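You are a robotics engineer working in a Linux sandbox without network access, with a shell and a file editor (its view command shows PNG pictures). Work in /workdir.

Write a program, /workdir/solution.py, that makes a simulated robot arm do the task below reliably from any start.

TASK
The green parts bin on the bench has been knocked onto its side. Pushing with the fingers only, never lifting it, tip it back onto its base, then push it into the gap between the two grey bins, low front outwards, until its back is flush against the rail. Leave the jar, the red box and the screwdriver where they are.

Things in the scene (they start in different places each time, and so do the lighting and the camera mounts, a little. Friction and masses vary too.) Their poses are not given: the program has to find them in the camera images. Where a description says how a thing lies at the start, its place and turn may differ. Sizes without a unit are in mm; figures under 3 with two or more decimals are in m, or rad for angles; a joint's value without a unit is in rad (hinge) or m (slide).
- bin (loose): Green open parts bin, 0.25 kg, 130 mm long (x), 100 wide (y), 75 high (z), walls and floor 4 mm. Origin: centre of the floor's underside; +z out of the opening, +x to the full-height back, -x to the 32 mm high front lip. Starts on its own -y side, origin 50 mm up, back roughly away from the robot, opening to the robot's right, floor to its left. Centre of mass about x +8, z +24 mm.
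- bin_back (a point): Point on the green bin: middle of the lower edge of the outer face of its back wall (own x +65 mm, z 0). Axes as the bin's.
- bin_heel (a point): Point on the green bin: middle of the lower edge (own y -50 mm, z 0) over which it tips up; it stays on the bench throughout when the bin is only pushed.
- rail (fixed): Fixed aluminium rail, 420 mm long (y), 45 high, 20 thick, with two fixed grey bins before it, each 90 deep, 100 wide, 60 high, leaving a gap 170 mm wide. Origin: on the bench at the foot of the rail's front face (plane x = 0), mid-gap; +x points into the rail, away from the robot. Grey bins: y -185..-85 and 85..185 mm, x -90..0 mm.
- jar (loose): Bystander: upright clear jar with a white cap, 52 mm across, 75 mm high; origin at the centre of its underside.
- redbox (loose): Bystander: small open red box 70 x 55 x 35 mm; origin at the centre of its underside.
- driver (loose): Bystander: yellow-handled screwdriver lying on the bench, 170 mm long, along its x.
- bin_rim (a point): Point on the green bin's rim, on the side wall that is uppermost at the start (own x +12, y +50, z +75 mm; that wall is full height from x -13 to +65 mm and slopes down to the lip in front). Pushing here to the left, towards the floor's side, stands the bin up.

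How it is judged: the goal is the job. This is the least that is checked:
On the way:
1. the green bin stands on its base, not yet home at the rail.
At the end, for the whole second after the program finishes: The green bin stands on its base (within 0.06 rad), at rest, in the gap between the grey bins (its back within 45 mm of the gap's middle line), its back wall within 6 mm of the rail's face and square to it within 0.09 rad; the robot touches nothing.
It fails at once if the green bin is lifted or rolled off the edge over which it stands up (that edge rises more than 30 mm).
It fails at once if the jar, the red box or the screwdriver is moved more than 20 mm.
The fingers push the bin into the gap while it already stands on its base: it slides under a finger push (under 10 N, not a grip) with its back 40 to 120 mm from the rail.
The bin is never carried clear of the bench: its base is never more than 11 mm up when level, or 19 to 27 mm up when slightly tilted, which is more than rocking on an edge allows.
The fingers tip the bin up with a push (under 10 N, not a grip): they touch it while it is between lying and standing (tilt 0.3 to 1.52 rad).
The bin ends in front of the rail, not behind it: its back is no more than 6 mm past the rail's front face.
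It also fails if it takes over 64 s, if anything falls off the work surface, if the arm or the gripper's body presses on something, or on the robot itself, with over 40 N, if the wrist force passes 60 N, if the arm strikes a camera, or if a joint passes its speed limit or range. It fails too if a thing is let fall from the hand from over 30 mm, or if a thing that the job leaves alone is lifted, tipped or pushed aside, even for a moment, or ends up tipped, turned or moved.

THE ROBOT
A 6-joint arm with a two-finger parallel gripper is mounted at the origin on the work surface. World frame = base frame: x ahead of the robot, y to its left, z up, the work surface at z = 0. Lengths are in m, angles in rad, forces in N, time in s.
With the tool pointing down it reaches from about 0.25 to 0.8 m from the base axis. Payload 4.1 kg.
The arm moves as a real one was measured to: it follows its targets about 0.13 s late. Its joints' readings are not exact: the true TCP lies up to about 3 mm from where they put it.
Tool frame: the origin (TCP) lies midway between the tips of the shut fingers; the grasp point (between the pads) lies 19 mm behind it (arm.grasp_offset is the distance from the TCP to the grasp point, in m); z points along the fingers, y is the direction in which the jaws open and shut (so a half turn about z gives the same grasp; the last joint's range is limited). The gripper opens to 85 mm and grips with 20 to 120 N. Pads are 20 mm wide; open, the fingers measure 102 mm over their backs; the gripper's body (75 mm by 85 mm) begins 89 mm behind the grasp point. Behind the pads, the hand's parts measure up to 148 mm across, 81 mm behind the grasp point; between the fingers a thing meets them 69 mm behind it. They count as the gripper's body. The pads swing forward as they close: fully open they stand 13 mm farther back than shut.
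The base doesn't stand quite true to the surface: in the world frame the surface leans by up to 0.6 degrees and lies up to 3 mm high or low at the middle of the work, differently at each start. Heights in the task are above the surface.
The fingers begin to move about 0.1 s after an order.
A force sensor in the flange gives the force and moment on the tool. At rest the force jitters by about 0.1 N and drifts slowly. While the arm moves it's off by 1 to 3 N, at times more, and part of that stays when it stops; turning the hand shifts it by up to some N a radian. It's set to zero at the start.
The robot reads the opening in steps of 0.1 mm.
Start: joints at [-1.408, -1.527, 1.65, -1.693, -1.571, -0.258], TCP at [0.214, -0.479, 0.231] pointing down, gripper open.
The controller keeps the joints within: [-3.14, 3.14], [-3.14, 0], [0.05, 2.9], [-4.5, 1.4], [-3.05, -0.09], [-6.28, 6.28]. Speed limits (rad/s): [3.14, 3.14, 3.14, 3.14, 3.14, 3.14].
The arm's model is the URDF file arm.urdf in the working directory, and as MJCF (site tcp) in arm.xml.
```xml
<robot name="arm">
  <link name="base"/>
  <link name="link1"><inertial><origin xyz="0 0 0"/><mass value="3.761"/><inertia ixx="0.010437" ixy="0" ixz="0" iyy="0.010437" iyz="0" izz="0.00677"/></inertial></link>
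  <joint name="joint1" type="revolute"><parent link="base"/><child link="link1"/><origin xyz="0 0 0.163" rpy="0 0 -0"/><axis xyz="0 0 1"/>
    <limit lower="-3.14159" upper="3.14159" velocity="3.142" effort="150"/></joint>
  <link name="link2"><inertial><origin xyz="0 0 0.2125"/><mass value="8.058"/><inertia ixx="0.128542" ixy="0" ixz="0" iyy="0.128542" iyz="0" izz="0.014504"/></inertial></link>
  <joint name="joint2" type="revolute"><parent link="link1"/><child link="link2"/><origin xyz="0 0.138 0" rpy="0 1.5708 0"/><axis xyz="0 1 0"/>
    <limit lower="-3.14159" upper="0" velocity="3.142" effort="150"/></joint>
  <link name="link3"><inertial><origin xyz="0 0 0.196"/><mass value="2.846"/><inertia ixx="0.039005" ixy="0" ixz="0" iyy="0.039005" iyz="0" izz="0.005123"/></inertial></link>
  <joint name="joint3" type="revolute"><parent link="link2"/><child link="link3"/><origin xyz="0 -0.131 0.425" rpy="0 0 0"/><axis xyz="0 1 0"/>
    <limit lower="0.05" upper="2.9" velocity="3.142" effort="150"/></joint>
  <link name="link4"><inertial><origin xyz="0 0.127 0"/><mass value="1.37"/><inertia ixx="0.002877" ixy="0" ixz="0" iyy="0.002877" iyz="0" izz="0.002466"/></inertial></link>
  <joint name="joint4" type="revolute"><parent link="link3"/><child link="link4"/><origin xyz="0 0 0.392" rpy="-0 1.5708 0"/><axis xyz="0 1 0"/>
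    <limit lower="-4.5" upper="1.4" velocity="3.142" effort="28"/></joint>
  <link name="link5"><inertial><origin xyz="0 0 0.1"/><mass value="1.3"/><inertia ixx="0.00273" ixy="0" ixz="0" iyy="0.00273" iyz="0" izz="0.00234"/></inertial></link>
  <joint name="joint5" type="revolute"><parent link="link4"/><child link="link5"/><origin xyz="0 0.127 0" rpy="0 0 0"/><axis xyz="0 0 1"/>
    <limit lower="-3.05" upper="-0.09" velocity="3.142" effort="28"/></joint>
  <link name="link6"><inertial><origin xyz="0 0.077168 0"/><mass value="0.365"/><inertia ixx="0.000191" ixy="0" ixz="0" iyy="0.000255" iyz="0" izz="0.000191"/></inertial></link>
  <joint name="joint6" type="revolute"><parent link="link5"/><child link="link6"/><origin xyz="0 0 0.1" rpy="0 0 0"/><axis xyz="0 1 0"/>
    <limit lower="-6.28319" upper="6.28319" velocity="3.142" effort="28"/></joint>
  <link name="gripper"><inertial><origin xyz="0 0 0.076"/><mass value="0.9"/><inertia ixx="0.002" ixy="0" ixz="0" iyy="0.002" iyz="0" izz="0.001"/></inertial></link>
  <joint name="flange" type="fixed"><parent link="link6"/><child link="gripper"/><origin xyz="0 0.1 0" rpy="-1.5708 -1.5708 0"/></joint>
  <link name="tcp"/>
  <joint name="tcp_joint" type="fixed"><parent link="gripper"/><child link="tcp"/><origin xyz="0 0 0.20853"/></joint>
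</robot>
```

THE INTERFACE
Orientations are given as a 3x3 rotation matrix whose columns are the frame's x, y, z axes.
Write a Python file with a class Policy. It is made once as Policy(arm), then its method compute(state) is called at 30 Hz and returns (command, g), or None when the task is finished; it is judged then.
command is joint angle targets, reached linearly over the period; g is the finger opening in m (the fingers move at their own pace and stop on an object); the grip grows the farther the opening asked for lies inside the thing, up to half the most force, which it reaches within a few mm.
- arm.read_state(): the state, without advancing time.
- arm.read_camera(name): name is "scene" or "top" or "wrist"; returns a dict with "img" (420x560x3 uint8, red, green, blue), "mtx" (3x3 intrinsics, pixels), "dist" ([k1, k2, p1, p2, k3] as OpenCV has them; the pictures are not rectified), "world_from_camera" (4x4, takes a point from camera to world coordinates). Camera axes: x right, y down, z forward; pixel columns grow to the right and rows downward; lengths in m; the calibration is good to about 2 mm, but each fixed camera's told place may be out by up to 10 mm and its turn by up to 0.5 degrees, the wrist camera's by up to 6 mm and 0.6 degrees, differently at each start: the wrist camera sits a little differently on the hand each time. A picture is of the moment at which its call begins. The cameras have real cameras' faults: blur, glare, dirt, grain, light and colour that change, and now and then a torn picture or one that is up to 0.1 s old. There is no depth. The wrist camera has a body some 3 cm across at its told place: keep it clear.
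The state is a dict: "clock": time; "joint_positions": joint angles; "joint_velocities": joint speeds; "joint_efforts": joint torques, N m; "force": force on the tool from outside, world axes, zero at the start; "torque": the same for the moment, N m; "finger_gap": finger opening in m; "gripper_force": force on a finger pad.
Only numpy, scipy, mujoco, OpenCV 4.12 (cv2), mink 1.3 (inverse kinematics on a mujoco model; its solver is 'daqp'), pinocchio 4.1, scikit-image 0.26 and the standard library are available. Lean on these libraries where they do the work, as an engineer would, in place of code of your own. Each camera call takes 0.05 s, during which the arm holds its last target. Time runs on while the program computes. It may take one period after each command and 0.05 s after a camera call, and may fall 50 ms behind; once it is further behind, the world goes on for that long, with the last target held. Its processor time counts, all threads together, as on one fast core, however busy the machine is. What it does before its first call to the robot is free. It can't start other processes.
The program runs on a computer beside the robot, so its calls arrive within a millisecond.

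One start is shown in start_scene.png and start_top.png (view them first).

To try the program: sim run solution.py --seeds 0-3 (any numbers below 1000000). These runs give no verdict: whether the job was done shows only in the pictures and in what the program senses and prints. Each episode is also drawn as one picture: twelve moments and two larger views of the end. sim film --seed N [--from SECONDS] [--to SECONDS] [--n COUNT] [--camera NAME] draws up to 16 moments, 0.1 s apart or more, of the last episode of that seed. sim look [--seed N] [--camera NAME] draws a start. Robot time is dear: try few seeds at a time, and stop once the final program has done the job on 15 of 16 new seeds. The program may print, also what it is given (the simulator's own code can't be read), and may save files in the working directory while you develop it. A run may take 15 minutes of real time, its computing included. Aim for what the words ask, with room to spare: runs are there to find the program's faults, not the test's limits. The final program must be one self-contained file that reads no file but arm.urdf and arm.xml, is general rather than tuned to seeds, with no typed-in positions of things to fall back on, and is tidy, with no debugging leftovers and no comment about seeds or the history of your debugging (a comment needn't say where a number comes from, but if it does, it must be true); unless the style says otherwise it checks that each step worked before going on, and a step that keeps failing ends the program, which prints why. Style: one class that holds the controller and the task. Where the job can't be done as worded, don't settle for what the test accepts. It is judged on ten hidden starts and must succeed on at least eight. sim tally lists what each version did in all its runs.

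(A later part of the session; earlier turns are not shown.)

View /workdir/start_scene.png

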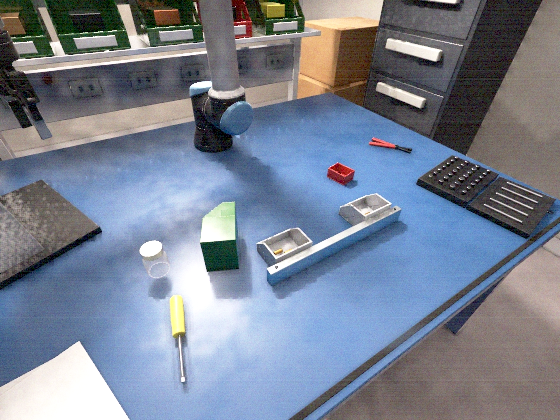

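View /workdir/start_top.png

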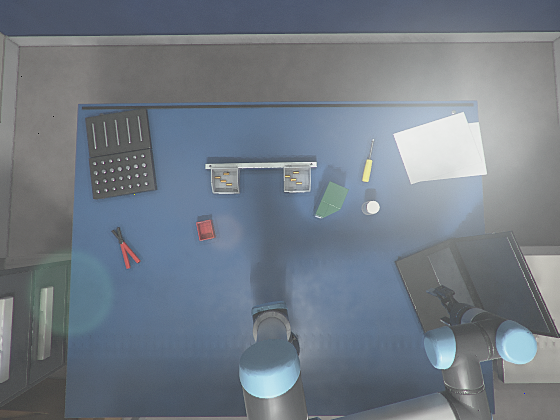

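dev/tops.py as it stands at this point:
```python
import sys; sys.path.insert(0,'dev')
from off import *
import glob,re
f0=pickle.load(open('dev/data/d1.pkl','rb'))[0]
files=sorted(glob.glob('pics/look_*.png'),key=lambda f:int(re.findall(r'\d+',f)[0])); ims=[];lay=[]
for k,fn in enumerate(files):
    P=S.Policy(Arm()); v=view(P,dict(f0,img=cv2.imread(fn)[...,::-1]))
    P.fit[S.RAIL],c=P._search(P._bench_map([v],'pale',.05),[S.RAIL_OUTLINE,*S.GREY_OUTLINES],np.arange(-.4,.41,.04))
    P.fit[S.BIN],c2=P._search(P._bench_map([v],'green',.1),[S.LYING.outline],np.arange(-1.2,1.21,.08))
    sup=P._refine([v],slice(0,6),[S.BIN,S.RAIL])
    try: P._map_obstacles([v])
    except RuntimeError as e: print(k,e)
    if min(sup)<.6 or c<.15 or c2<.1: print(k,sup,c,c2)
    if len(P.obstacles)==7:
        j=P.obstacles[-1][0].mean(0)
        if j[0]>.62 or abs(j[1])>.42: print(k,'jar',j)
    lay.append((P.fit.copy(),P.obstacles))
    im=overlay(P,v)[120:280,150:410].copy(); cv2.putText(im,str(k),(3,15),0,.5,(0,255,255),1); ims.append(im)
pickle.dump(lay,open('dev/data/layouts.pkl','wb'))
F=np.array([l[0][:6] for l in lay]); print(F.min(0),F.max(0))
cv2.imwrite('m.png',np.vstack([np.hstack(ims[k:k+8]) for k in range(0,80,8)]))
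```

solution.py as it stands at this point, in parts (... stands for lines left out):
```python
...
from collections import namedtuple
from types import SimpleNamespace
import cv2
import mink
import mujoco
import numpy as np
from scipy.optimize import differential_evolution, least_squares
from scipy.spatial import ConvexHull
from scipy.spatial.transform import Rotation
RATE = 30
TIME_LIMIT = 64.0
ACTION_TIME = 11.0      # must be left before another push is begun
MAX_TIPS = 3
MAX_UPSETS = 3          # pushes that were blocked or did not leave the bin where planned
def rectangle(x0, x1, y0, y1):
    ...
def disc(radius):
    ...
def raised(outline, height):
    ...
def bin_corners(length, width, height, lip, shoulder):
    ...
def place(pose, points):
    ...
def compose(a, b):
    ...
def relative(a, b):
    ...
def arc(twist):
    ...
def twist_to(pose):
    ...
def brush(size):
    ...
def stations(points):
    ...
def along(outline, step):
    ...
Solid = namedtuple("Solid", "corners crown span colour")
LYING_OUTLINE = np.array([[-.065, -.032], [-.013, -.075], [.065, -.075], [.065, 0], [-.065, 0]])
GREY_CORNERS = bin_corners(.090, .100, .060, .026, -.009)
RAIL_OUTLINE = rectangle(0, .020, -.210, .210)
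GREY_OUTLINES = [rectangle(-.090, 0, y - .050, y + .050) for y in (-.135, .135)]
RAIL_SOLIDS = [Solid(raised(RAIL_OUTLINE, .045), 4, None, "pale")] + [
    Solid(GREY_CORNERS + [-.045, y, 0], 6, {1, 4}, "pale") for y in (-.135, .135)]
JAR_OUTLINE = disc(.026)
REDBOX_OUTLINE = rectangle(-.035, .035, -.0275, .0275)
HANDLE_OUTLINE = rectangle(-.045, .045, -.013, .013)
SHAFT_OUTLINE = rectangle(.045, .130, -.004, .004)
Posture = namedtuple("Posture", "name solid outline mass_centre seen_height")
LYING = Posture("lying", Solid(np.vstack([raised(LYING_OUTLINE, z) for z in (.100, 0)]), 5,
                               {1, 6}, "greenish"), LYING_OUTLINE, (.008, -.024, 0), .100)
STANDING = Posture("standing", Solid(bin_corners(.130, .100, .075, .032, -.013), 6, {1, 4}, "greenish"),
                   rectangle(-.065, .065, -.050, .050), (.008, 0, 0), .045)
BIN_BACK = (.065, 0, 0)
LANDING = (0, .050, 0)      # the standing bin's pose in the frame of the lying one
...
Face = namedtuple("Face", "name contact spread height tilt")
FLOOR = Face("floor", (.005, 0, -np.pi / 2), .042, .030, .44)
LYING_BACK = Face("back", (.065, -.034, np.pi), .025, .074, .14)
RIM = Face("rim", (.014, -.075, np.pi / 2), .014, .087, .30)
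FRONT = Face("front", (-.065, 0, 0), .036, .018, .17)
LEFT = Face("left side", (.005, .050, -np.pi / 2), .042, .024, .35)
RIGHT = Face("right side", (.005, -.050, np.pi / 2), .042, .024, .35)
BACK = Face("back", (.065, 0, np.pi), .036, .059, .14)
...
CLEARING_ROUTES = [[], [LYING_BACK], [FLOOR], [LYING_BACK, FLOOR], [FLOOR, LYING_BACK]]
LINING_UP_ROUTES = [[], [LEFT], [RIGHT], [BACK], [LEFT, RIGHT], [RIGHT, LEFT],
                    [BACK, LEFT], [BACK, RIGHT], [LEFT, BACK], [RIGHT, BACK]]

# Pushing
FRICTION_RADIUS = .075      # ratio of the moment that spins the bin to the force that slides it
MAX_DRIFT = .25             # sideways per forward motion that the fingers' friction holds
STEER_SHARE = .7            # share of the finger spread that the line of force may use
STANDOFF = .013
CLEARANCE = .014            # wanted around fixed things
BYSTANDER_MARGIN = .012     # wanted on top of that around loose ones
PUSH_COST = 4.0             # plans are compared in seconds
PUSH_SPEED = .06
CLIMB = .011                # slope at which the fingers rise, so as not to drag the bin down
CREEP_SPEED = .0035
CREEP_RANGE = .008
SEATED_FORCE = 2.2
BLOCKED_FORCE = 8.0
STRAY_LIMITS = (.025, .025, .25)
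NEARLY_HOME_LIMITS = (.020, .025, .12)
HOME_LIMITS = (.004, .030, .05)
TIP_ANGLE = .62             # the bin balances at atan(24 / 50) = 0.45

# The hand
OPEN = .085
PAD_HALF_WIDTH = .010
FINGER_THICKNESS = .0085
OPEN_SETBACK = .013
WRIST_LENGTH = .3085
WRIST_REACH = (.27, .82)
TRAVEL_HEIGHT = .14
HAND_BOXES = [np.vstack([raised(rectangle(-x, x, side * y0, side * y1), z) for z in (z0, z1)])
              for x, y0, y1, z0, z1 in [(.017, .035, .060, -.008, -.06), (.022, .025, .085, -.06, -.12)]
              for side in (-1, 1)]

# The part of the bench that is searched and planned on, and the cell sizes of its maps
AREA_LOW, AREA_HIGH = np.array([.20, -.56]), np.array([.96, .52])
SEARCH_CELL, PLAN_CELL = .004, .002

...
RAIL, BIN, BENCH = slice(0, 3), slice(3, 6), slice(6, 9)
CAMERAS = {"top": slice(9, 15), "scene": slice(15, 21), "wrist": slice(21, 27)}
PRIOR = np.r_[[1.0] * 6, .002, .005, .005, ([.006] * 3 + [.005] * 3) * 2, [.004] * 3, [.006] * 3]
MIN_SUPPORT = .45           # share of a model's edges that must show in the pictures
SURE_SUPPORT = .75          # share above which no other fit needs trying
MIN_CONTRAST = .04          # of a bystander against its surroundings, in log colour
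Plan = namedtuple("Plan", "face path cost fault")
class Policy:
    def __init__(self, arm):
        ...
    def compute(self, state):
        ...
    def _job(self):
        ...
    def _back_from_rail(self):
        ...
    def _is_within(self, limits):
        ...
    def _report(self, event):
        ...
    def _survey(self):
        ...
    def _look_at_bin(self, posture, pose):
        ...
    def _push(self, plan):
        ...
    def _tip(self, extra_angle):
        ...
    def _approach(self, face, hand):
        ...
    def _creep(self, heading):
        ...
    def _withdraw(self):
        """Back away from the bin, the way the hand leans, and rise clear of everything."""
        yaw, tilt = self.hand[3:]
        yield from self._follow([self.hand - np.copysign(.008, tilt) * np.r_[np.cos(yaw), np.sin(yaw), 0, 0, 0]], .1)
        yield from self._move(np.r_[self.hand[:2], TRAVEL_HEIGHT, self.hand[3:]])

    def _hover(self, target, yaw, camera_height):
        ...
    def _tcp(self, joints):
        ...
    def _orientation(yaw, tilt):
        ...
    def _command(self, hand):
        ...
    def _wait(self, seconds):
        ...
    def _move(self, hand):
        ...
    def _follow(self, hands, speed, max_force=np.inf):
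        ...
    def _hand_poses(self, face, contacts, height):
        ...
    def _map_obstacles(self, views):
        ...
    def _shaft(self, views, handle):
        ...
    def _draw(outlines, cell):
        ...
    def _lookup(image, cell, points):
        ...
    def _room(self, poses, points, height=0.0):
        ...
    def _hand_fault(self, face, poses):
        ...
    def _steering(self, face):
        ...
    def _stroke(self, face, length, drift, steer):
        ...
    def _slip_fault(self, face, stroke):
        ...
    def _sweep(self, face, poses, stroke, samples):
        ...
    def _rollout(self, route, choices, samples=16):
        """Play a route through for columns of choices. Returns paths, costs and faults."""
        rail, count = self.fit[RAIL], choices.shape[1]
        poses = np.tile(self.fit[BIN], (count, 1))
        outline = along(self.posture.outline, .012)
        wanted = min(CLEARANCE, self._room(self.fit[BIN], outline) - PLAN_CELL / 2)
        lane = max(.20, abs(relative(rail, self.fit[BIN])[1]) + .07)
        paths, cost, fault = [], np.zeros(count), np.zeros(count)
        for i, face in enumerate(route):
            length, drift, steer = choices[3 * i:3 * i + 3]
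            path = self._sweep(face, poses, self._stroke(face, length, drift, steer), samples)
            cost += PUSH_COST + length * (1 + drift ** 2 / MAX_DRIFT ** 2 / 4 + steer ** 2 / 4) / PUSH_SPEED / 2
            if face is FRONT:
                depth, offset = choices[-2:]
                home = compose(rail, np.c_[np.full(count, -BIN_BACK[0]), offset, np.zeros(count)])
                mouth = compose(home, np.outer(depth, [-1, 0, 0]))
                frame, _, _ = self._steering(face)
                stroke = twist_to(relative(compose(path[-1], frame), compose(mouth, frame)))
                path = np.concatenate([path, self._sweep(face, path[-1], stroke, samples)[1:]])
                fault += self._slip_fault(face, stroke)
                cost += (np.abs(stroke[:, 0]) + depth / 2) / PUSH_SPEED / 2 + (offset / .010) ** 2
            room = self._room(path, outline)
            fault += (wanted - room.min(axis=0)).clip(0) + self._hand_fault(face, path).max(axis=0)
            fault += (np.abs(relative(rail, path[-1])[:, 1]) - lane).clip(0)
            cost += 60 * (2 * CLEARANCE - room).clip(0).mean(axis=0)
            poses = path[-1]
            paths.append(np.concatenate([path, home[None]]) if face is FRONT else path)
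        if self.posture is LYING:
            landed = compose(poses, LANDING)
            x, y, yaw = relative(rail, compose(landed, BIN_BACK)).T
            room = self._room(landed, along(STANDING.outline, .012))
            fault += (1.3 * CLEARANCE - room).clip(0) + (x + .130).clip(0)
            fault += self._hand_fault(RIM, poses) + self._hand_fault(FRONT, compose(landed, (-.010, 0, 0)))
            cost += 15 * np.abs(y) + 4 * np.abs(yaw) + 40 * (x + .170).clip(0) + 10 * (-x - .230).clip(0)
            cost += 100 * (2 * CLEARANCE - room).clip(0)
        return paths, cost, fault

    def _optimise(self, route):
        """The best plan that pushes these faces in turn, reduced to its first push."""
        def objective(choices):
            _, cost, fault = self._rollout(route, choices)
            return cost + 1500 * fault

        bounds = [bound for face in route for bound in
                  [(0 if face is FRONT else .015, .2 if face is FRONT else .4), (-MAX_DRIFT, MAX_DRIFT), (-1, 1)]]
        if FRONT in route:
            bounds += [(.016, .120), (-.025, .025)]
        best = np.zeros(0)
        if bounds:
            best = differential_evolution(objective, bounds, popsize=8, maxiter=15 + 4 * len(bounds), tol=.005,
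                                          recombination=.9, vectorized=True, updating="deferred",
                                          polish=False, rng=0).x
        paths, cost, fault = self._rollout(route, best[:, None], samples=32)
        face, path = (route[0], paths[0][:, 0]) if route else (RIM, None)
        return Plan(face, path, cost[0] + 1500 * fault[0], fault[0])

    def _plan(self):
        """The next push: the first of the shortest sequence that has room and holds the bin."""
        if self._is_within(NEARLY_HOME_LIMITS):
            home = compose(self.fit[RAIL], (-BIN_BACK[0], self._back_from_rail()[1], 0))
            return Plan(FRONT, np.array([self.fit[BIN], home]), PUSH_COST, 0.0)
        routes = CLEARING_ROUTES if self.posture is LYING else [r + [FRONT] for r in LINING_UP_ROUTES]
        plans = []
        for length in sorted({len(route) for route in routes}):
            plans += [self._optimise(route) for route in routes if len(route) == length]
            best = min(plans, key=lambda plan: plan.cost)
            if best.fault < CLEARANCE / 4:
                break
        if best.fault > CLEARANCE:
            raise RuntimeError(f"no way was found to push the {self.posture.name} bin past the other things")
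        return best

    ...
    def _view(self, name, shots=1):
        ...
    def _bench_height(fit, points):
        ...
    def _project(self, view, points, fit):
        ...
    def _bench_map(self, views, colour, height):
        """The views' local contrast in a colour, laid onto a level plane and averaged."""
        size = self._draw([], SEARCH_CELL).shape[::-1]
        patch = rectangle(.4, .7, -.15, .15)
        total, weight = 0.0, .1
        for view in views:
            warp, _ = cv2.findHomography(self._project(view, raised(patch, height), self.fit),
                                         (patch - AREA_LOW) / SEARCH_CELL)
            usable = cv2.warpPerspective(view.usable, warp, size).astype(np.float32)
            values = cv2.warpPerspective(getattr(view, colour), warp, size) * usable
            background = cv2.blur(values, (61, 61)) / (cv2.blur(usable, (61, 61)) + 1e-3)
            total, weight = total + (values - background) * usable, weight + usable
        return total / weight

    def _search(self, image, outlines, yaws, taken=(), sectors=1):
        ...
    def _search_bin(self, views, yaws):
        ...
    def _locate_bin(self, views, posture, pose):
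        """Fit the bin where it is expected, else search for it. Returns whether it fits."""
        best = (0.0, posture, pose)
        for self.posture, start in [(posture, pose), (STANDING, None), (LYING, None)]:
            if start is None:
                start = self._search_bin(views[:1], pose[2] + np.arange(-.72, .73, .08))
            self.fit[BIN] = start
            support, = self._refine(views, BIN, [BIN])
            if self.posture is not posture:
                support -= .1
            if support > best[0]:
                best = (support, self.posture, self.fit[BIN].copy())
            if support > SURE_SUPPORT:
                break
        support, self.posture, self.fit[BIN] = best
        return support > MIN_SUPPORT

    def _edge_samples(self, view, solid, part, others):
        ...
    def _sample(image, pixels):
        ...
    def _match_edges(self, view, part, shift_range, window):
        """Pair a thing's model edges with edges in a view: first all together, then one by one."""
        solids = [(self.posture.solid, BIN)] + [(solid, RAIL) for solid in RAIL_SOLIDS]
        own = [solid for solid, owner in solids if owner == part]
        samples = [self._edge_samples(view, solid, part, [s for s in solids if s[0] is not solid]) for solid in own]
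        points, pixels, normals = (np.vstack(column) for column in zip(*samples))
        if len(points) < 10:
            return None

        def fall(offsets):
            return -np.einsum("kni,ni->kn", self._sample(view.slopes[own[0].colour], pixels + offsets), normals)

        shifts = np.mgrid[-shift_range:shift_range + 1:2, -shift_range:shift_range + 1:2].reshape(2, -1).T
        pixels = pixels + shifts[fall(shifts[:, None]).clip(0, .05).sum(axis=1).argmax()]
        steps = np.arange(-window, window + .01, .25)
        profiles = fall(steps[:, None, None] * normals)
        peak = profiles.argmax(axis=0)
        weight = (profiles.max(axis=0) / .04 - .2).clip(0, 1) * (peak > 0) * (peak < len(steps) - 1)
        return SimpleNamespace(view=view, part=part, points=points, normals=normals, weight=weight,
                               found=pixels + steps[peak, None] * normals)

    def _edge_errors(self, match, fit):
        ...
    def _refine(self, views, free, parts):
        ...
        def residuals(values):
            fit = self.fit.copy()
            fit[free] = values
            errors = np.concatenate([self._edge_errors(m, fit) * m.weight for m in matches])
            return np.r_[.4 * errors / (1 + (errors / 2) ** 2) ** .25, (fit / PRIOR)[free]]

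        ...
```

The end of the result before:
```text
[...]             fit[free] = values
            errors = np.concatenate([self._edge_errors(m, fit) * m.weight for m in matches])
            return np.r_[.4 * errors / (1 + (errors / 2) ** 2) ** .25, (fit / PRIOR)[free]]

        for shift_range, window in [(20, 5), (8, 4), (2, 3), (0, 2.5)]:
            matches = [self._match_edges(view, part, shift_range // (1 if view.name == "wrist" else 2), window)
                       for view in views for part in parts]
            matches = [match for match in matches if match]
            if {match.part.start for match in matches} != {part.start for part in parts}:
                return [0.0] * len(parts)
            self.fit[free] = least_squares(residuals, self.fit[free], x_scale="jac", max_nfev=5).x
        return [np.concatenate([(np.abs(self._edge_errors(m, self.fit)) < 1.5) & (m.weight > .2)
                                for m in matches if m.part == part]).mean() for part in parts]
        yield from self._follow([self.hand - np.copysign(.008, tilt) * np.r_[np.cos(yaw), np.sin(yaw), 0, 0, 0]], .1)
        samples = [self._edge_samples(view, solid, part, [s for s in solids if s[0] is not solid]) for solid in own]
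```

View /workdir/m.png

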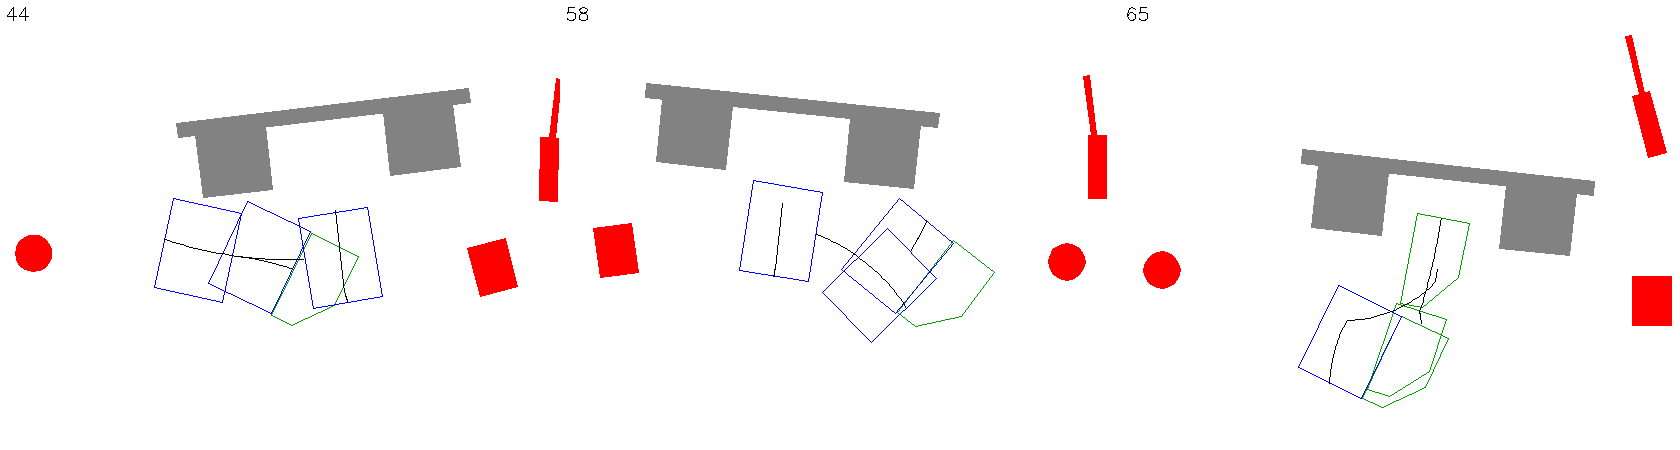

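```bash
cd /workdir; python - <<'E'
s=open('solution.py').read()
def rep(a,b):
    global s
    assert s.count(a)==1,a
    s=s.replace(a,b)
def between(a,b,new):
    global s
    i=s.index(a); j=s.index(b,i); s=s[:i]+new+s[j:]
rep("if best.fault < CLEARANCE / 4:","if length > 0 and best.fault < CLEARANCE / 4:")
rep('"""The next push: the first of the shortest sequence that has room and holds the bin."""','"""The next push. Longer sequences are tried only while the shorter ones have faults."""')
between('''        if self.posture is LYING:
            landed''',"    def _optimise",'''        if self.posture is LYING:
            tipping_cost, tipping_fault = self._rate_tipping(poses)
            cost, fault = cost + tipping_cost, fault + tipping_fault
        return paths, cost, fault

    def _rate_tipping(self, poses):
        """Cost and fault of tipping at these poses: the bin should land clear and face the gap."""
        landed = compose(poses, LANDING)
        x, y, yaw = relative(self.fit[RAIL], compose(landed, BIN_BACK)).T
        room = self._room(landed, along(STANDING.outline, .012))
        fault = ((1.3 * CLEARANCE - room).clip(0) + (x + RUN_UP).clip(0)
                 + self._hand_fault(RIM, poses) + self._hand_fault(FRONT, landed))
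        cost = (15 * np.abs(y) + 4 * np.abs(yaw) + 40 * (x + RUN_UP + .04).clip(0)
                + 10 * (-x - RUN_UP - .10).clip(0) + 100 * (2 * CLEARANCE - room).clip(0)
                + 150 * self._hand_fault(FRONT, compose(landed, (-.020, 0, 0))))
        return cost, fault

''')
rep('''        """Play a route through for columns of choices. Returns paths, costs and faults."""''','''        """Play a route through for columns of choices. Returns paths, costs and faults.

        Each push is chosen by length, drift and steer. The push on the front then curves to
        the gap's mouth and goes straight in, which adds the choices of depth and offset.
        """''')
rep("return cost + 1500 * fault\n","return cost + FAULT_COST * fault\n"); rep("cost[0] + 1500 * fault[0]","cost[0] + FAULT_COST * fault[0]")
between("STANDOFF = .013","# The hand",'''STANDOFF = .013             # between fingers and bin on the way down
PUSH_SPEED = .06
CLIMB = .011                # slope at which the fingers rise, so as not to drag the bin down
TIP_ANGLE = .62             # the bin balances at atan(24 / 50) = 0.45
CREEP_SPEED = .0035
CREEP_RANGE = .008          # the rail is felt for this far either side of where it was seen
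SEATED_FORCE = 2.2
BLOCKED_FORCE = 8.0

# Planning. Costs are roughly seconds; a fault is a lack of room, reach or hold, in m.
CLEARANCE = .014            # wanted around fixed things
BYSTANDER_MARGIN = .012     # wanted on top of that around loose ones
RUN_UP = .130               # least distance from the rail at which the bin is stood up
PUSH_COST = 4.0
FAULT_COST = 1500.0

# Limits on the error of a pose
STRAY_LIMITS = (.025, .025, .25)
NEARLY_HOME_LIMITS = (.020, .025, .12)
HOME_LIMITS = (.004, .030, .05)

''')
rep("OPEN_SETBACK = .013\n","OPEN_SETBACK = .013         # of the fully open fingertips behind the TCP\n")
rep("WRIST_LENGTH = .3085\n","WRIST_LENGTH = .3085        # from the TCP to the centre of the wrist\n")
rep("WRIST_REACH = (.27, .82)\n","WRIST_REACH = (.27, .82)    # of that centre from the base axis\n")
rep("TRAVEL_HEIGHT = .14\n","TRAVEL_HEIGHT = .14\n# Boxes, in the tool frame, around the parts of the open hand that the wrist camera sees\n")
rep("patch = rectangle(.4, .7, -.15, .15)","corners = rectangle(AREA_LOW[0], AREA_HIGH[0], AREA_LOW[1], AREA_HIGH[1])")
rep("raised(patch, height)","raised(corners, height)"); rep("(patch - AREA_LOW)","(corners - AREA_LOW)")
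rep('''        yield from self._follow([self.hand - np.copysign(.008, tilt) * np.r_[np.cos(yaw), np.sin(yaw), 0, 0, 0]], .1)
''','''        ahead = np.sign(tilt) * np.array([np.cos(yaw), np.sin(yaw), 0, 0, 0])
        yield from self._follow([self.hand - .008 * ahead], .1)
''')
rep('''[s for s in solids if s[0] is not solid]) for solid in own]''','''[s for s in solids if s[0] is not solid])
                   for solid in own]''')
rep('''            if self.posture is not posture:
                support -= .1
''','''            if self.posture is not posture:
                support -= .1       # a surprise needs better evidence
''')
rep('''            return np.r_[.4 * errors''','''            # Errors beyond about 2 pixels count for less, as they are likely mismatches.
            return np.r_[.4 * errors''')
open('solution.py','w').write(s)
E
export OMP_NUM_THREADS=1; python dev/plan.py; python dev/plan.py 200; python dev/tops.py; sim run solution.py --seeds 1000-1003
```

```text
(59, ['back', 'rim', 'front(3)'], 0.3, 31, np.float64(0.00279999990016222))
(60, ['rim', 'back', 'back', 'front'], 1.8, 47, 0)
n [ 0  0 11 38 31] time [31. 38. 47.]
(3, ['rim', 'front(2)'], 0.2, 25, np.float64(0.0024785086268066976))
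(11, ['back(8)', 'rim', 'right', 'front'], 1.8, 42, np.float64(0.007999999448657036))
(81, ['rim', 'front(2)'], 0.2, 24, np.float64(0.002412400208413601))
(103, ['back(2)', 'rim', 'right', 'front'], 1.3, 39, np.float64(0.002412400208413601))
(130, ['back(3)', 'floor', 'rim', 'front'], 0.4, 42, np.float64(0.0027725753745214132))
(146, ['back', 'rim', 'right', 'front(2)'], 1.2, 37, np.float64(0.002260936990073459))
(149, ['back(5)', 'rim(3)', 'right', 'front'], 1.8, 39, np.float64(0.005000000819563866))
n [  0   0  40 114  46] time [30.  38.1 42. ]
11 the screwdriver cannot be made out in the pictures
39 [np.float64(1.0), np.float64(0.978021978021978)] 0.2969141900539398 0.08176183700561523
72 [np.float64(0.9696969696969697), np.float64(0.9340659340659341)] 0.21919791400432587 0.03147297352552414
78 jar [ 0.788 -0.488]
[ 0.5937 -0.1477 -0.1504  0.4167 -0.2152 -0.7972] [0.7444 0.1988 0.12   0.5977 0.1468 0.877 ]
seed 1000: ran (35.68 s, 1.7 s of it while the program computed)
  peaks (forces smoothed over 0.04 s; joint_speed as a share of its limit): {'wrist_N': 4.29, 'joint_speed': 0.65}
  printed:
     5.0 s surveyed: bin lying, back 133.1 mm from the rail, -181.8 mm off the middle, turned -0.142 rad
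    11.0 s pushed the back: bin lying, back 176.0 mm from the rail, -161.5 mm off the middle, turned +0.008 rad
    17.3 s pushed the rim: bin standing, back 174.8 mm from the rail, -112.8 mm off the middle, turned +0.016 rad
    23.9 s pushed the right side: bin standing, back 172.4 mm from the rail, -18.9 mm off the middle, turned +0.130 rad
    34.3 s pushed the front: bin standing, back 2.3 mm from the rail, +1.0 mm off the middle, turned +0.010 rad
    Done: the bin stands in the gap with its back against the rail.
seed 1001: ran (23.33 s, 0.85 s of it while the program computed)
  peaks (forces smoothed over 0.04 s; joint_speed as a share of its limit): {'wrist_N': 4.68, 'joint_speed': 0.64}
  printed:
     4.9 s surveyed: bin lying, back 206.6 mm from the rail, -20.1 mm off the middle, turned -0.708 rad
    11.2 s pushed the rim: bin standing, back 173.9 mm from the rail, +18.1 mm off the middle, turned -0.696 rad
    21.9 s pushed the front: bin standing, back 0.8 mm from the rail, +0.7 mm off the middle, turned +0.001 rad
    Done: the bin stands in the gap with its back against the rail.
seed 1002: ran (29.67 s, 1.72 s of it while the program computed)
  peaks (forces smoothed over 0.04 s; joint_speed as a share of its limit): {'wrist_N': 4.25, 'joint_speed': 0.62}
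  printed:
     5.3 s surveyed: bin lying, back 185.0 mm from the rail, -146.0 mm off the middle, turned -0.273 rad
    11.6 s pushed the rim: bin standing, back 172.2 mm from the rail, -101.1 mm off the middle, turned -0.296 rad
    18.3 s pushed the right side: bin standing, back 147.1 mm from the rail, -3.9 mm off the middle, turned -0.029 rad
    28.3 s pushed the front: bin standing, back 0.7 mm from the rail, +0.8 mm off the middle, turned +0.006 rad
    Done: the bin stands in the gap with its back against the rail.
seed 1003: ran (30.96 s, 1.88 s of it while the program computed)
  peaks (forces smoothed over 0.04 s; joint_speed as a share of its limit): {'wrist_N': 5.81, 'joint_speed': 0.57}
  printed:
     5.3 s surveyed: bin lying, back 125.1 mm from the rail, +104.7 mm off the middle, turned +0.140 rad
    11.9 s pushed the rim: bin standing, back 132.7 mm from the rail, +153.8 mm off the middle, turned +0.149 rad
    19.9 s pushed the left side: bin standing, back 113.7 mm from the rail, +1.8 mm off the middle, turned -0.003 rad
    29.4 s pushed the front: bin standing, back 0.6 mm from the rail, +3.6 mm off the middle, turned +0.011 rad
    Done: the bin stands in the gap with its back against the rail.
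seed 1000 drawn, picture: /workdir/pics/film_24_1000.png
seed 1001 drawn, picture: /workdir/pics/film_24_1001.png
seed 1002 drawn, picture: /workdir/pics/film_24_1002.png
seed 1003 drawn, picture: /workdir/pics/film_24_1003.png
4 run
```

```bash
cd /workdir; for r in 1004-1007 1008-1011 1012-1015; do sim run solution.py --seeds $r; done
```

```text
seed 1004: ran (37.17 s, 1.82 s of it while the program computed)
  peaks (forces smoothed over 0.04 s; joint_speed as a share of its limit): {'wrist_N': 5.06, 'joint_speed': 0.7}
  printed:
     5.1 s surveyed: bin lying, back 62.7 mm from the rail, +40.5 mm off the middle, turned -0.180 rad
    12.1 s pushed the back: bin lying, back 168.8 mm from the rail, +64.4 mm off the middle, turned +0.006 rad
    18.6 s pushed the rim: bin standing, back 167.7 mm from the rail, +113.8 mm off the middle, turned +0.011 rad
    25.5 s pushed the left side: bin standing, back 158.8 mm from the rail, +12.1 mm off the middle, turned +0.018 rad
    35.8 s pushed the front: bin standing, back 0.3 mm from the rail, +2.0 mm off the middle, turned +0.001 rad
    Done: the bin stands in the gap with its back against the rail.
seed 1005: ran (30.76 s, 0.97 s of it while the program computed)
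  peaks (forces smoothed over 0.04 s; joint_speed as a share of its limit): {'wrist_N': 3.65, 'joint_speed': 0.7}
  printed:
     5.0 s surveyed: bin lying, back 67.1 mm from the rail, +28.5 mm off the middle, turned +0.217 rad
    12.0 s pushed the back: bin lying, back 170.4 mm from the rail, -6.8 mm off the middle, turned +0.005 rad
    18.6 s pushed the rim: bin standing, back 169.7 mm from the rail, +44.0 mm off the middle, turned +0.017 rad
    29.4 s pushed the front: bin standing, back 1.0 mm from the rail, +1.4 mm off the middle, turned +0.002 rad
    Done: the bin stands in the gap with its back against the rail.
seed 1006: ran (22.79 s, 0.74 s of it while the program computed)
  peaks (forces smoothed over 0.04 s; joint_speed as a share of its limit): {'wrist_N': 4.66, 'joint_speed': 0.65}
  printed:
     5.1 s surveyed: bin lying, back 144.7 mm from the rail, -47.9 mm off the middle, turned -0.231 rad
    11.5 s pushed the rim: bin standing, back 132.7 mm from the rail, +1.0 mm off the middle, turned -0.216 rad
    21.4 s pushed the front: bin standing, back 0.5 mm from the rail, +2.0 mm off the middle, turned +0.004 rad
    Done: the bin stands in the gap with its back against the rail.
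seed 1007: ran (31.87 s, 1.62 s of it while the program computed)
  peaks (forces smoothed over 0.04 s; joint_speed as a share of its limit): {'wrist_N': 4.56, 'joint_speed': 0.59}
  printed:
     5.5 s surveyed: bin lying, back 190.1 mm from the rail, +122.9 mm off the middle, turned +0.282 rad
    12.1 s pushed the rim: bin standing, back 204.2 mm from the rail, +170.9 mm off the middle, turned +0.294 rad
    20.1 s pushed the left side: bin standing, back 160.3 mm from the rail, +11.6 mm off the middle, turned +0.042 rad
    30.5 s pushed the front: bin standing, back 0.4 mm from the rail, +2.0 mm off the middle, turned +0.008 rad
    Done: the bin stands in the gap with its back against the rail.
seed 1004 drawn, picture: /workdir/pics/film_28_1004.png
seed 1005 drawn, picture: /workdir/pics/film_28_1005.png
seed 1006 drawn, picture: /workdir/pics/film_28_1006.png
seed 1007 drawn, picture: /workdir/pics/film_28_1007.png
4 run
seed 1008: ran (32.68 s, 1.07 s of it while the program computed)
  peaks (forces smoothed over 0.04 s; joint_speed as a share of its limit): {'wrist_N': 5.48, 'joint_speed': 0.62}
  printed:
     5.0 s surveyed: bin lying, back 158.8 mm from the rail, -62.6 mm off the middle, turned -0.958 rad
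    13.2 s pushed the floor: bin lying, back 235.4 mm from the rail, -129.3 mm off the middle, turned -0.007 rad
    18.8 s pushed the rim: bin standing, back 233.7 mm from the rail, -79.2 mm off the middle, turned -0.000 rad
    31.1 s pushed the front: bin standing, back 1.0 mm from the rail, +1.0 mm off the middle, turned +0.002 rad
    Done: the bin stands in the gap with its back against the rail.
seed 1009: ran (35.95 s, 1.73 s of it while the program computed)
  peaks (forces smoothed over 0.04 s; joint_speed as a share of its limit): {'wrist_N': 6.08, 'joint_speed': 0.75}
  printed:
     5.3 s surveyed: bin lying, back 121.2 mm from the rail, +31.9 mm off the middle, turned +0.106 rad
    11.2 s pushed the back: bin lying, back 169.8 mm from the rail, +16.9 mm off the middle, turned +0.006 rad
    17.5 s pushed the rim: bin standing, back 169.6 mm from the rail, +67.6 mm off the middle, turned +0.020 rad
    24.0 s pushed the left side: bin standing, back 163.8 mm from the rail, +12.9 mm off the middle, turned +0.053 rad
    34.4 s pushed the front: bin standing, back 0.0 mm from the rail, +3.1 mm off the middle, turned +0.008 rad
    Done: the bin stands in the gap with its back against the rail.
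seed 1010: ran (23.15 s, 0.77 s of it while the program computed)
  peaks (forces smoothed over 0.04 s; joint_speed as a share of its limit): {'wrist_N': 4.73, 'joint_speed': 0.63}
  printed:
     5.2 s surveyed: bin lying, back 174.1 mm from the rail, -60.4 mm off the middle, turned -0.317 rad
    11.6 s pushed the rim: bin standing, back 158.5 mm from the rail, -13.9 mm off the middle, turned -0.306 rad
    21.8 s pushed the front: bin standing, back 0.5 mm from the rail, -0.7 mm off the middle, turned +0.004 rad
    Done: the bin stands in the gap with its back against the rail.
seed 1011: ran (29.82 s, 1.74 s of it while the program computed)
  peaks (forces smoothed over 0.04 s; joint_speed as a share of its limit): {'wrist_N': 5.0, 'joint_speed': 0.61}
  printed:
     5.0 s surveyed: bin lying, back 149.0 mm from the rail, +26.2 mm off the middle, turned +0.508 rad
    11.7 s pushed the rim: bin standing, back 174.3 mm from the rail, +71.0 mm off the middle, turned +0.520 rad
    18.4 s pushed the left side: bin standing, back 140.1 mm from the rail, +3.9 mm off the middle, turned +0.175 rad
    28.4 s pushed the front: bin standing, back 0.6 mm from the rail, +1.3 mm off the middle, turned +0.002 rad
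    Done: the bin stands in the gap with its back against the rail.
seed 1008 drawn, picture: /workdir/pics/film_32_1008.png
seed 1009 drawn, picture: /workdir/pics/film_32_1009.png
seed 1010 drawn, picture: /workdir/pics/film_32_1010.png
seed 1011 drawn, picture: /workdir/pics/film_32_1011.png
4 run
seed 1012: ran (31.36 s, 1.81 s of it while the program computed)
  peaks (forces smoothed over 0.04 s; joint_speed as a share of its limit): {'wrist_N': 5.38, 'joint_speed': 0.67}
  printed:
     5.5 s surveyed: bin lying, back 168.8 mm from the rail, +80.5 mm off the middle, turned -0.375 rad
    11.8 s pushed the rim: bin standing, back 150.0 mm from the rail, +126.5 mm off the middle, turned -0.360 rad
    19.0 s pushed the left side: bin standing, back 174.8 mm from the rail, +38.4 mm off the middle, turned -0.417 rad
    29.8 s pushed the front: bin standing, back 0.9 mm from the rail, +1.9 mm off the middle, turned +0.007 rad
    Done: the bin stands in the gap with its back against the rail.
seed 1013: ran (36.18 s, 1.72 s of it while the program computed)
  peaks (forces smoothed over 0.04 s; joint_speed as a share of its limit): {'wrist_N': 4.12, 'joint_speed': 0.7}
  printed:
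     5.1 s surveyed: bin lying, back 92.0 mm from the rail, +43.3 mm off the middle, turned +0.204 rad
    11.7 s pushed the back: bin lying, back 170.5 mm from the rail, +10.9 mm off the middle, turned +0.002 rad
    18.0 s pushed the rim: bin standing, back 170.5 mm from the rail, +60.2 mm off the middle, turned +0.016 rad
    24.4 s pushed the left side: bin standing, back 167.5 mm from the rail, +8.3 mm off the middle, turned -0.042 rad
    34.8 s pushed the front: bin standing, back 0.7 mm from the rail, +2.0 mm off the middle, turned +0.001 rad
    Done: the bin stands in the gap with its back against the rail.
seed 1014: ran (30.58 s, 0.93 s of it while the program computed)
  peaks (forces smoothed over 0.04 s; joint_speed as a share of its limit): {'wrist_N': 4.96, 'joint_speed': 0.7}
  printed:
     5.1 s surveyed: bin lying, back 79.3 mm from the rail, +26.9 mm off the middle, turned +0.157 rad
    11.8 s pushed the back: bin lying, back 168.6 mm from the rail, +0.7 mm off the middle, turned +0.005 rad
    18.3 s pushed the rim: bin standing, back 168.7 mm from the rail, +50.2 mm off the middle, turned +0.010 rad
    29.2 s pushed the front: bin standing, back 1.1 mm from the rail, +3.2 mm off the middle, turned +0.001 rad
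    Done: the bin stands in the gap with its back against the rail.
seed 1015: ran (31.36 s, 0.97 s of it while the program computed)
  peaks (forces smoothed over 0.04 s; joint_speed as a share of its limit): {'wrist_N': 6.03, 'joint_speed': 0.73}
  printed:
     5.1 s surveyed: bin lying, back 53.9 mm from the rail, +49.9 mm off the middle, turned +0.275 rad
    12.4 s pushed the back: bin lying, back 170.4 mm from the rail, +2.1 mm off the middle, turned +0.001 rad
    18.8 s pushed the rim: bin standing, back 169.7 mm from the rail, +51.8 mm off the middle, turned +0.009 rad
    30.0 s pushed the front: bin standing, back 0.1 mm from the rail, +2.2 mm off the middle, turned -0.002 rad
    Done: the bin stands in the gap with its back against the rail.
seed 1012 drawn, picture: /workdir/pics/film_36_1012.png
seed 1013 drawn, picture: /workdir/pics/film_36_1013.png
seed 1014 drawn, picture: /workdir/pics/film_36_1014.png
seed 1015 drawn, picture: /workdir/pics/film_36_1015.png
4 run
```

```bash
cd /workdir; python -c "
import cv2,glob,numpy as np
A=[];B=[]
for k in range(1000,1016):
    im=cv2.imread(glob.glob(f'pics/film_*_{k}.png')[0])
    a=cv2.resize(im[675:1050,:600],(480,300),interpolation=cv2.INTER_AREA); cv2.putText(a,str(k),(400,20),0,.6,(0,255,255),2); A.append(a)
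    f,l=im[:225,:300],im[450:675,900:]
    d=np.clip(cv2.absdiff(f,l).astype(int)*3+f*.3,0,255).astype('u1'); B.append(cv2.resize(d,(480,360)))
for n,L in (('m.png',A),('m2.png',B)): cv2.imwrite(n,np.vstack([np.hstack(L[i:i+4]) for i in range(0,16,4)]))"; sim tally | tail -25
```

View /workdir/m.png

View /workdir/m2.png

```text
version 1, dev/cap.py: 1 runs, on seeds 1; peak wrist force 1 N, highest fall 0 mm, largest shift of a thing to be left alone 0 mm
version 2, dev/cap.py: 6 runs, on seeds 1,6,9,11-12,28; peak wrist force 2 N, highest fall 0 mm, largest shift of a thing to be left alone 0 mm
version 3, dev/dbg.py: 1 runs, on seeds 3; peak wrist force 10 N, highest fall 9 mm, largest shift of a thing to be left alone 0 mm
version 4, dev/dbg.py: 4 runs, on seeds 1,12,23-24; peak wrist force 8 N, highest fall 10 mm, largest shift of a thing to be left alone 0 mm
version 5, dev/dbg.py: 6 runs, on seeds 32,38,60,72-73,78; peak wrist force 10 N, highest fall 12 mm, largest shift of a thing to be left alone 0 mm
version 6, dev/dbg.py: 2 runs, on seeds 73,78; peak wrist force 5 N, highest fall 12 mm, largest shift of a thing to be left alone 0 mm
version 7, solution.py as it stands: 16 runs, on seeds 1000-1015; peak wrist force 6 N, highest fall 12 mm, largest shift of a thing to be left alone 0 mm
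```

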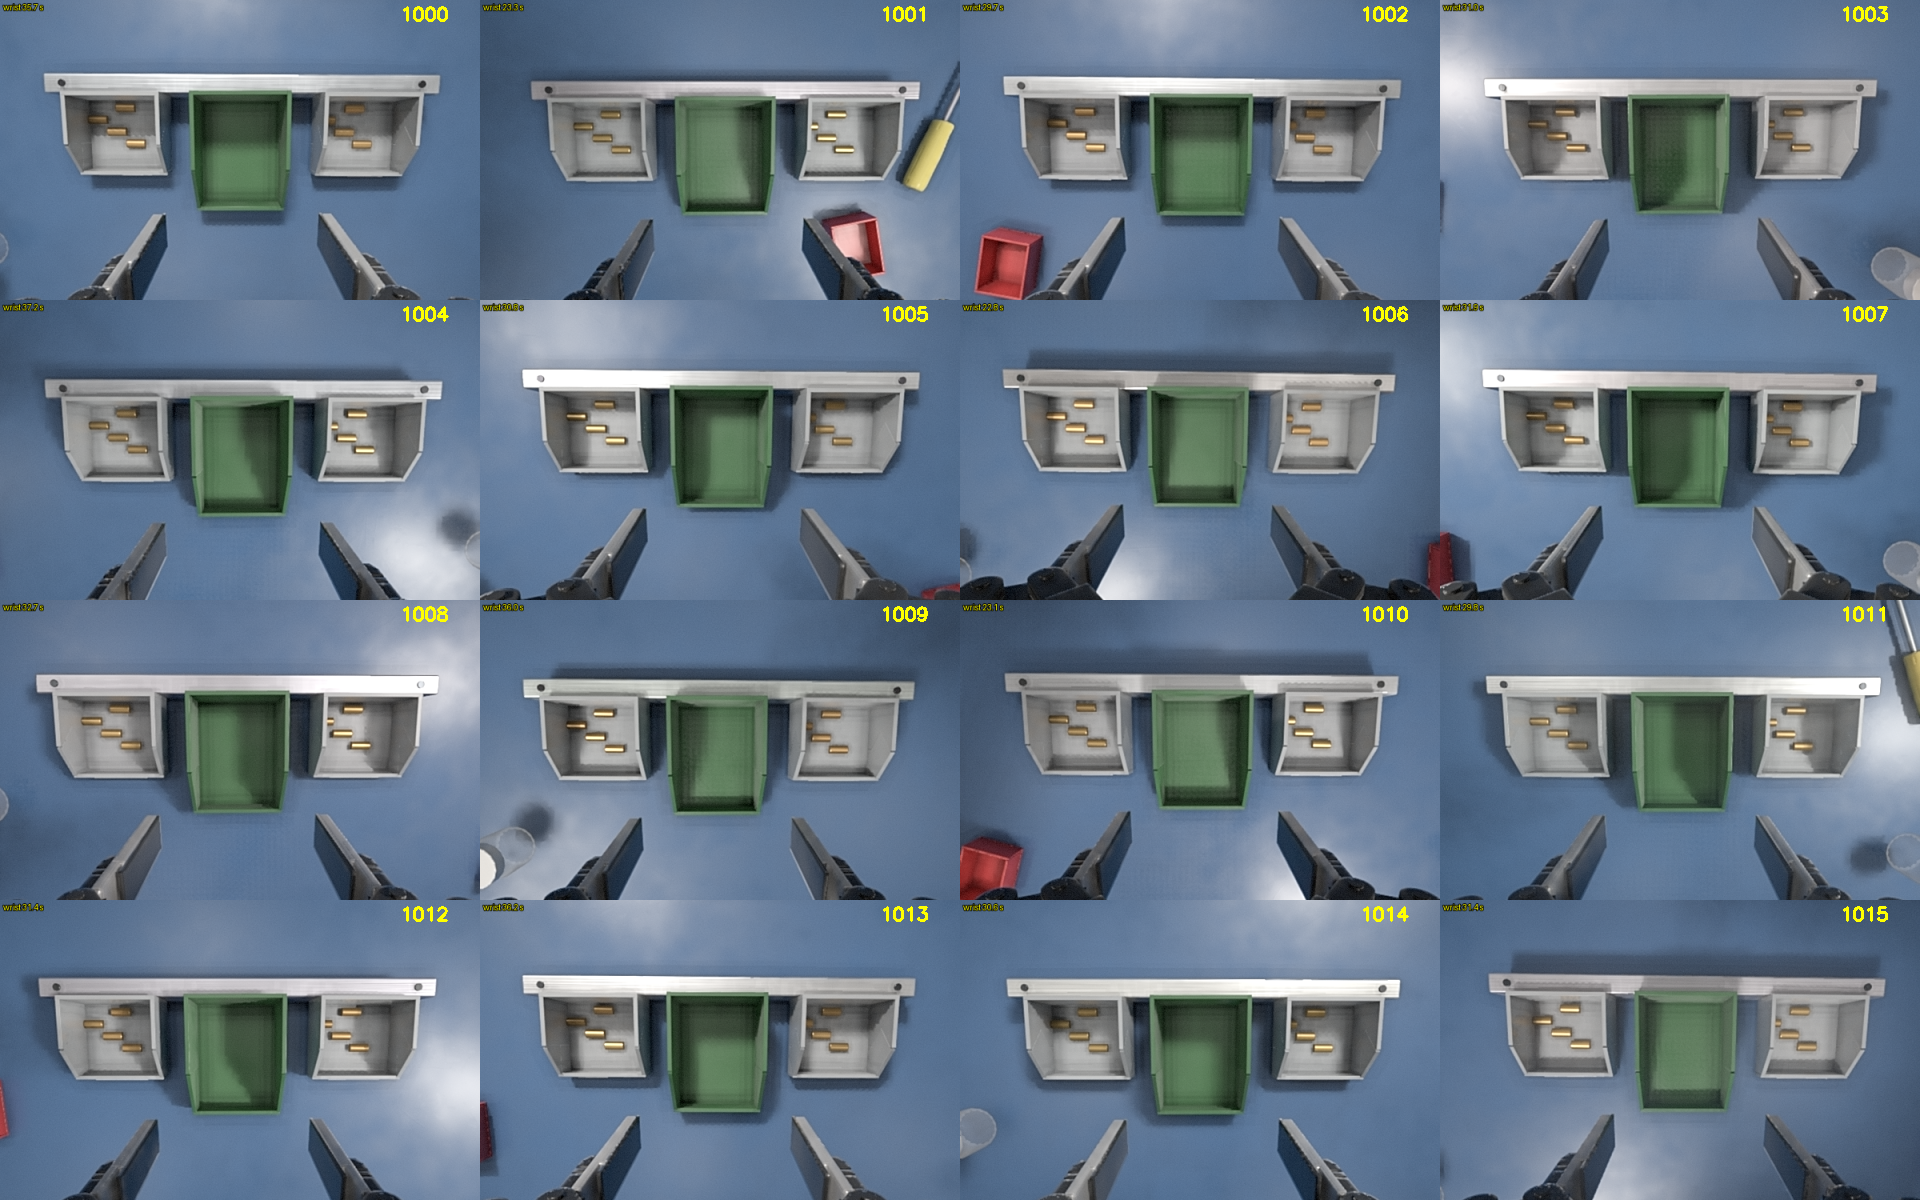

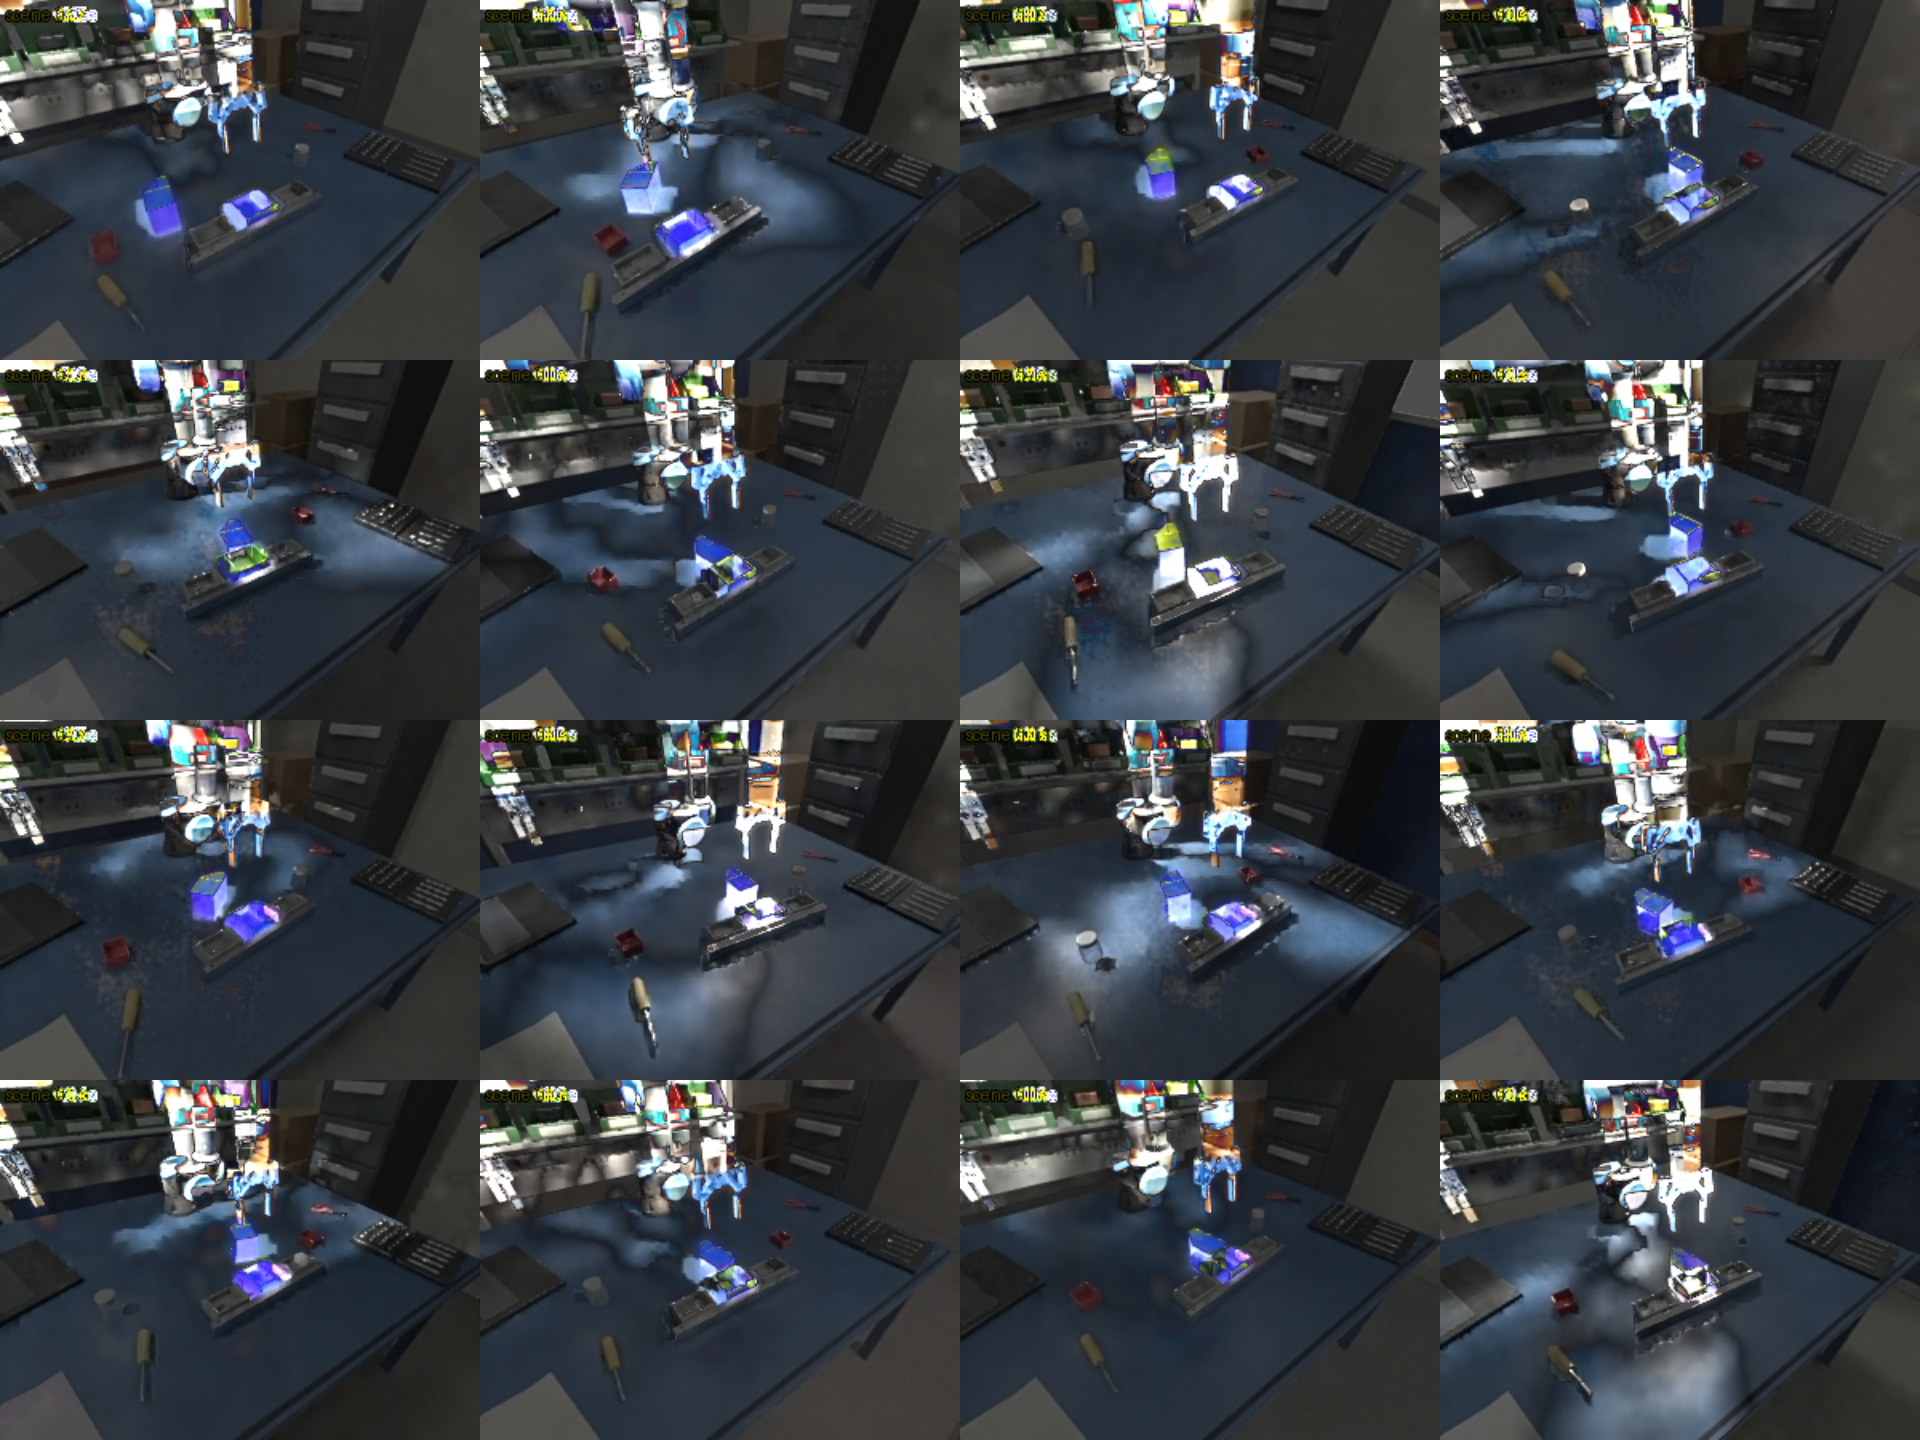

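```bash
cd /workdir; rm -rf dev m.png m2.png __pycache__; ls; grep -n -i "seed\|debug\|open(" solution.py; sim tally | tail -1
```

```text
arm.urdf
arm.xml
pics
solution.py
start_scene.png
start_top.png
version 7, solution.py as it stands: 16 runs, on seeds 1000-1015; peak wrist force 6 N, highest fall 12 mm, largest shift of a thing to be left alone 0 mm
```

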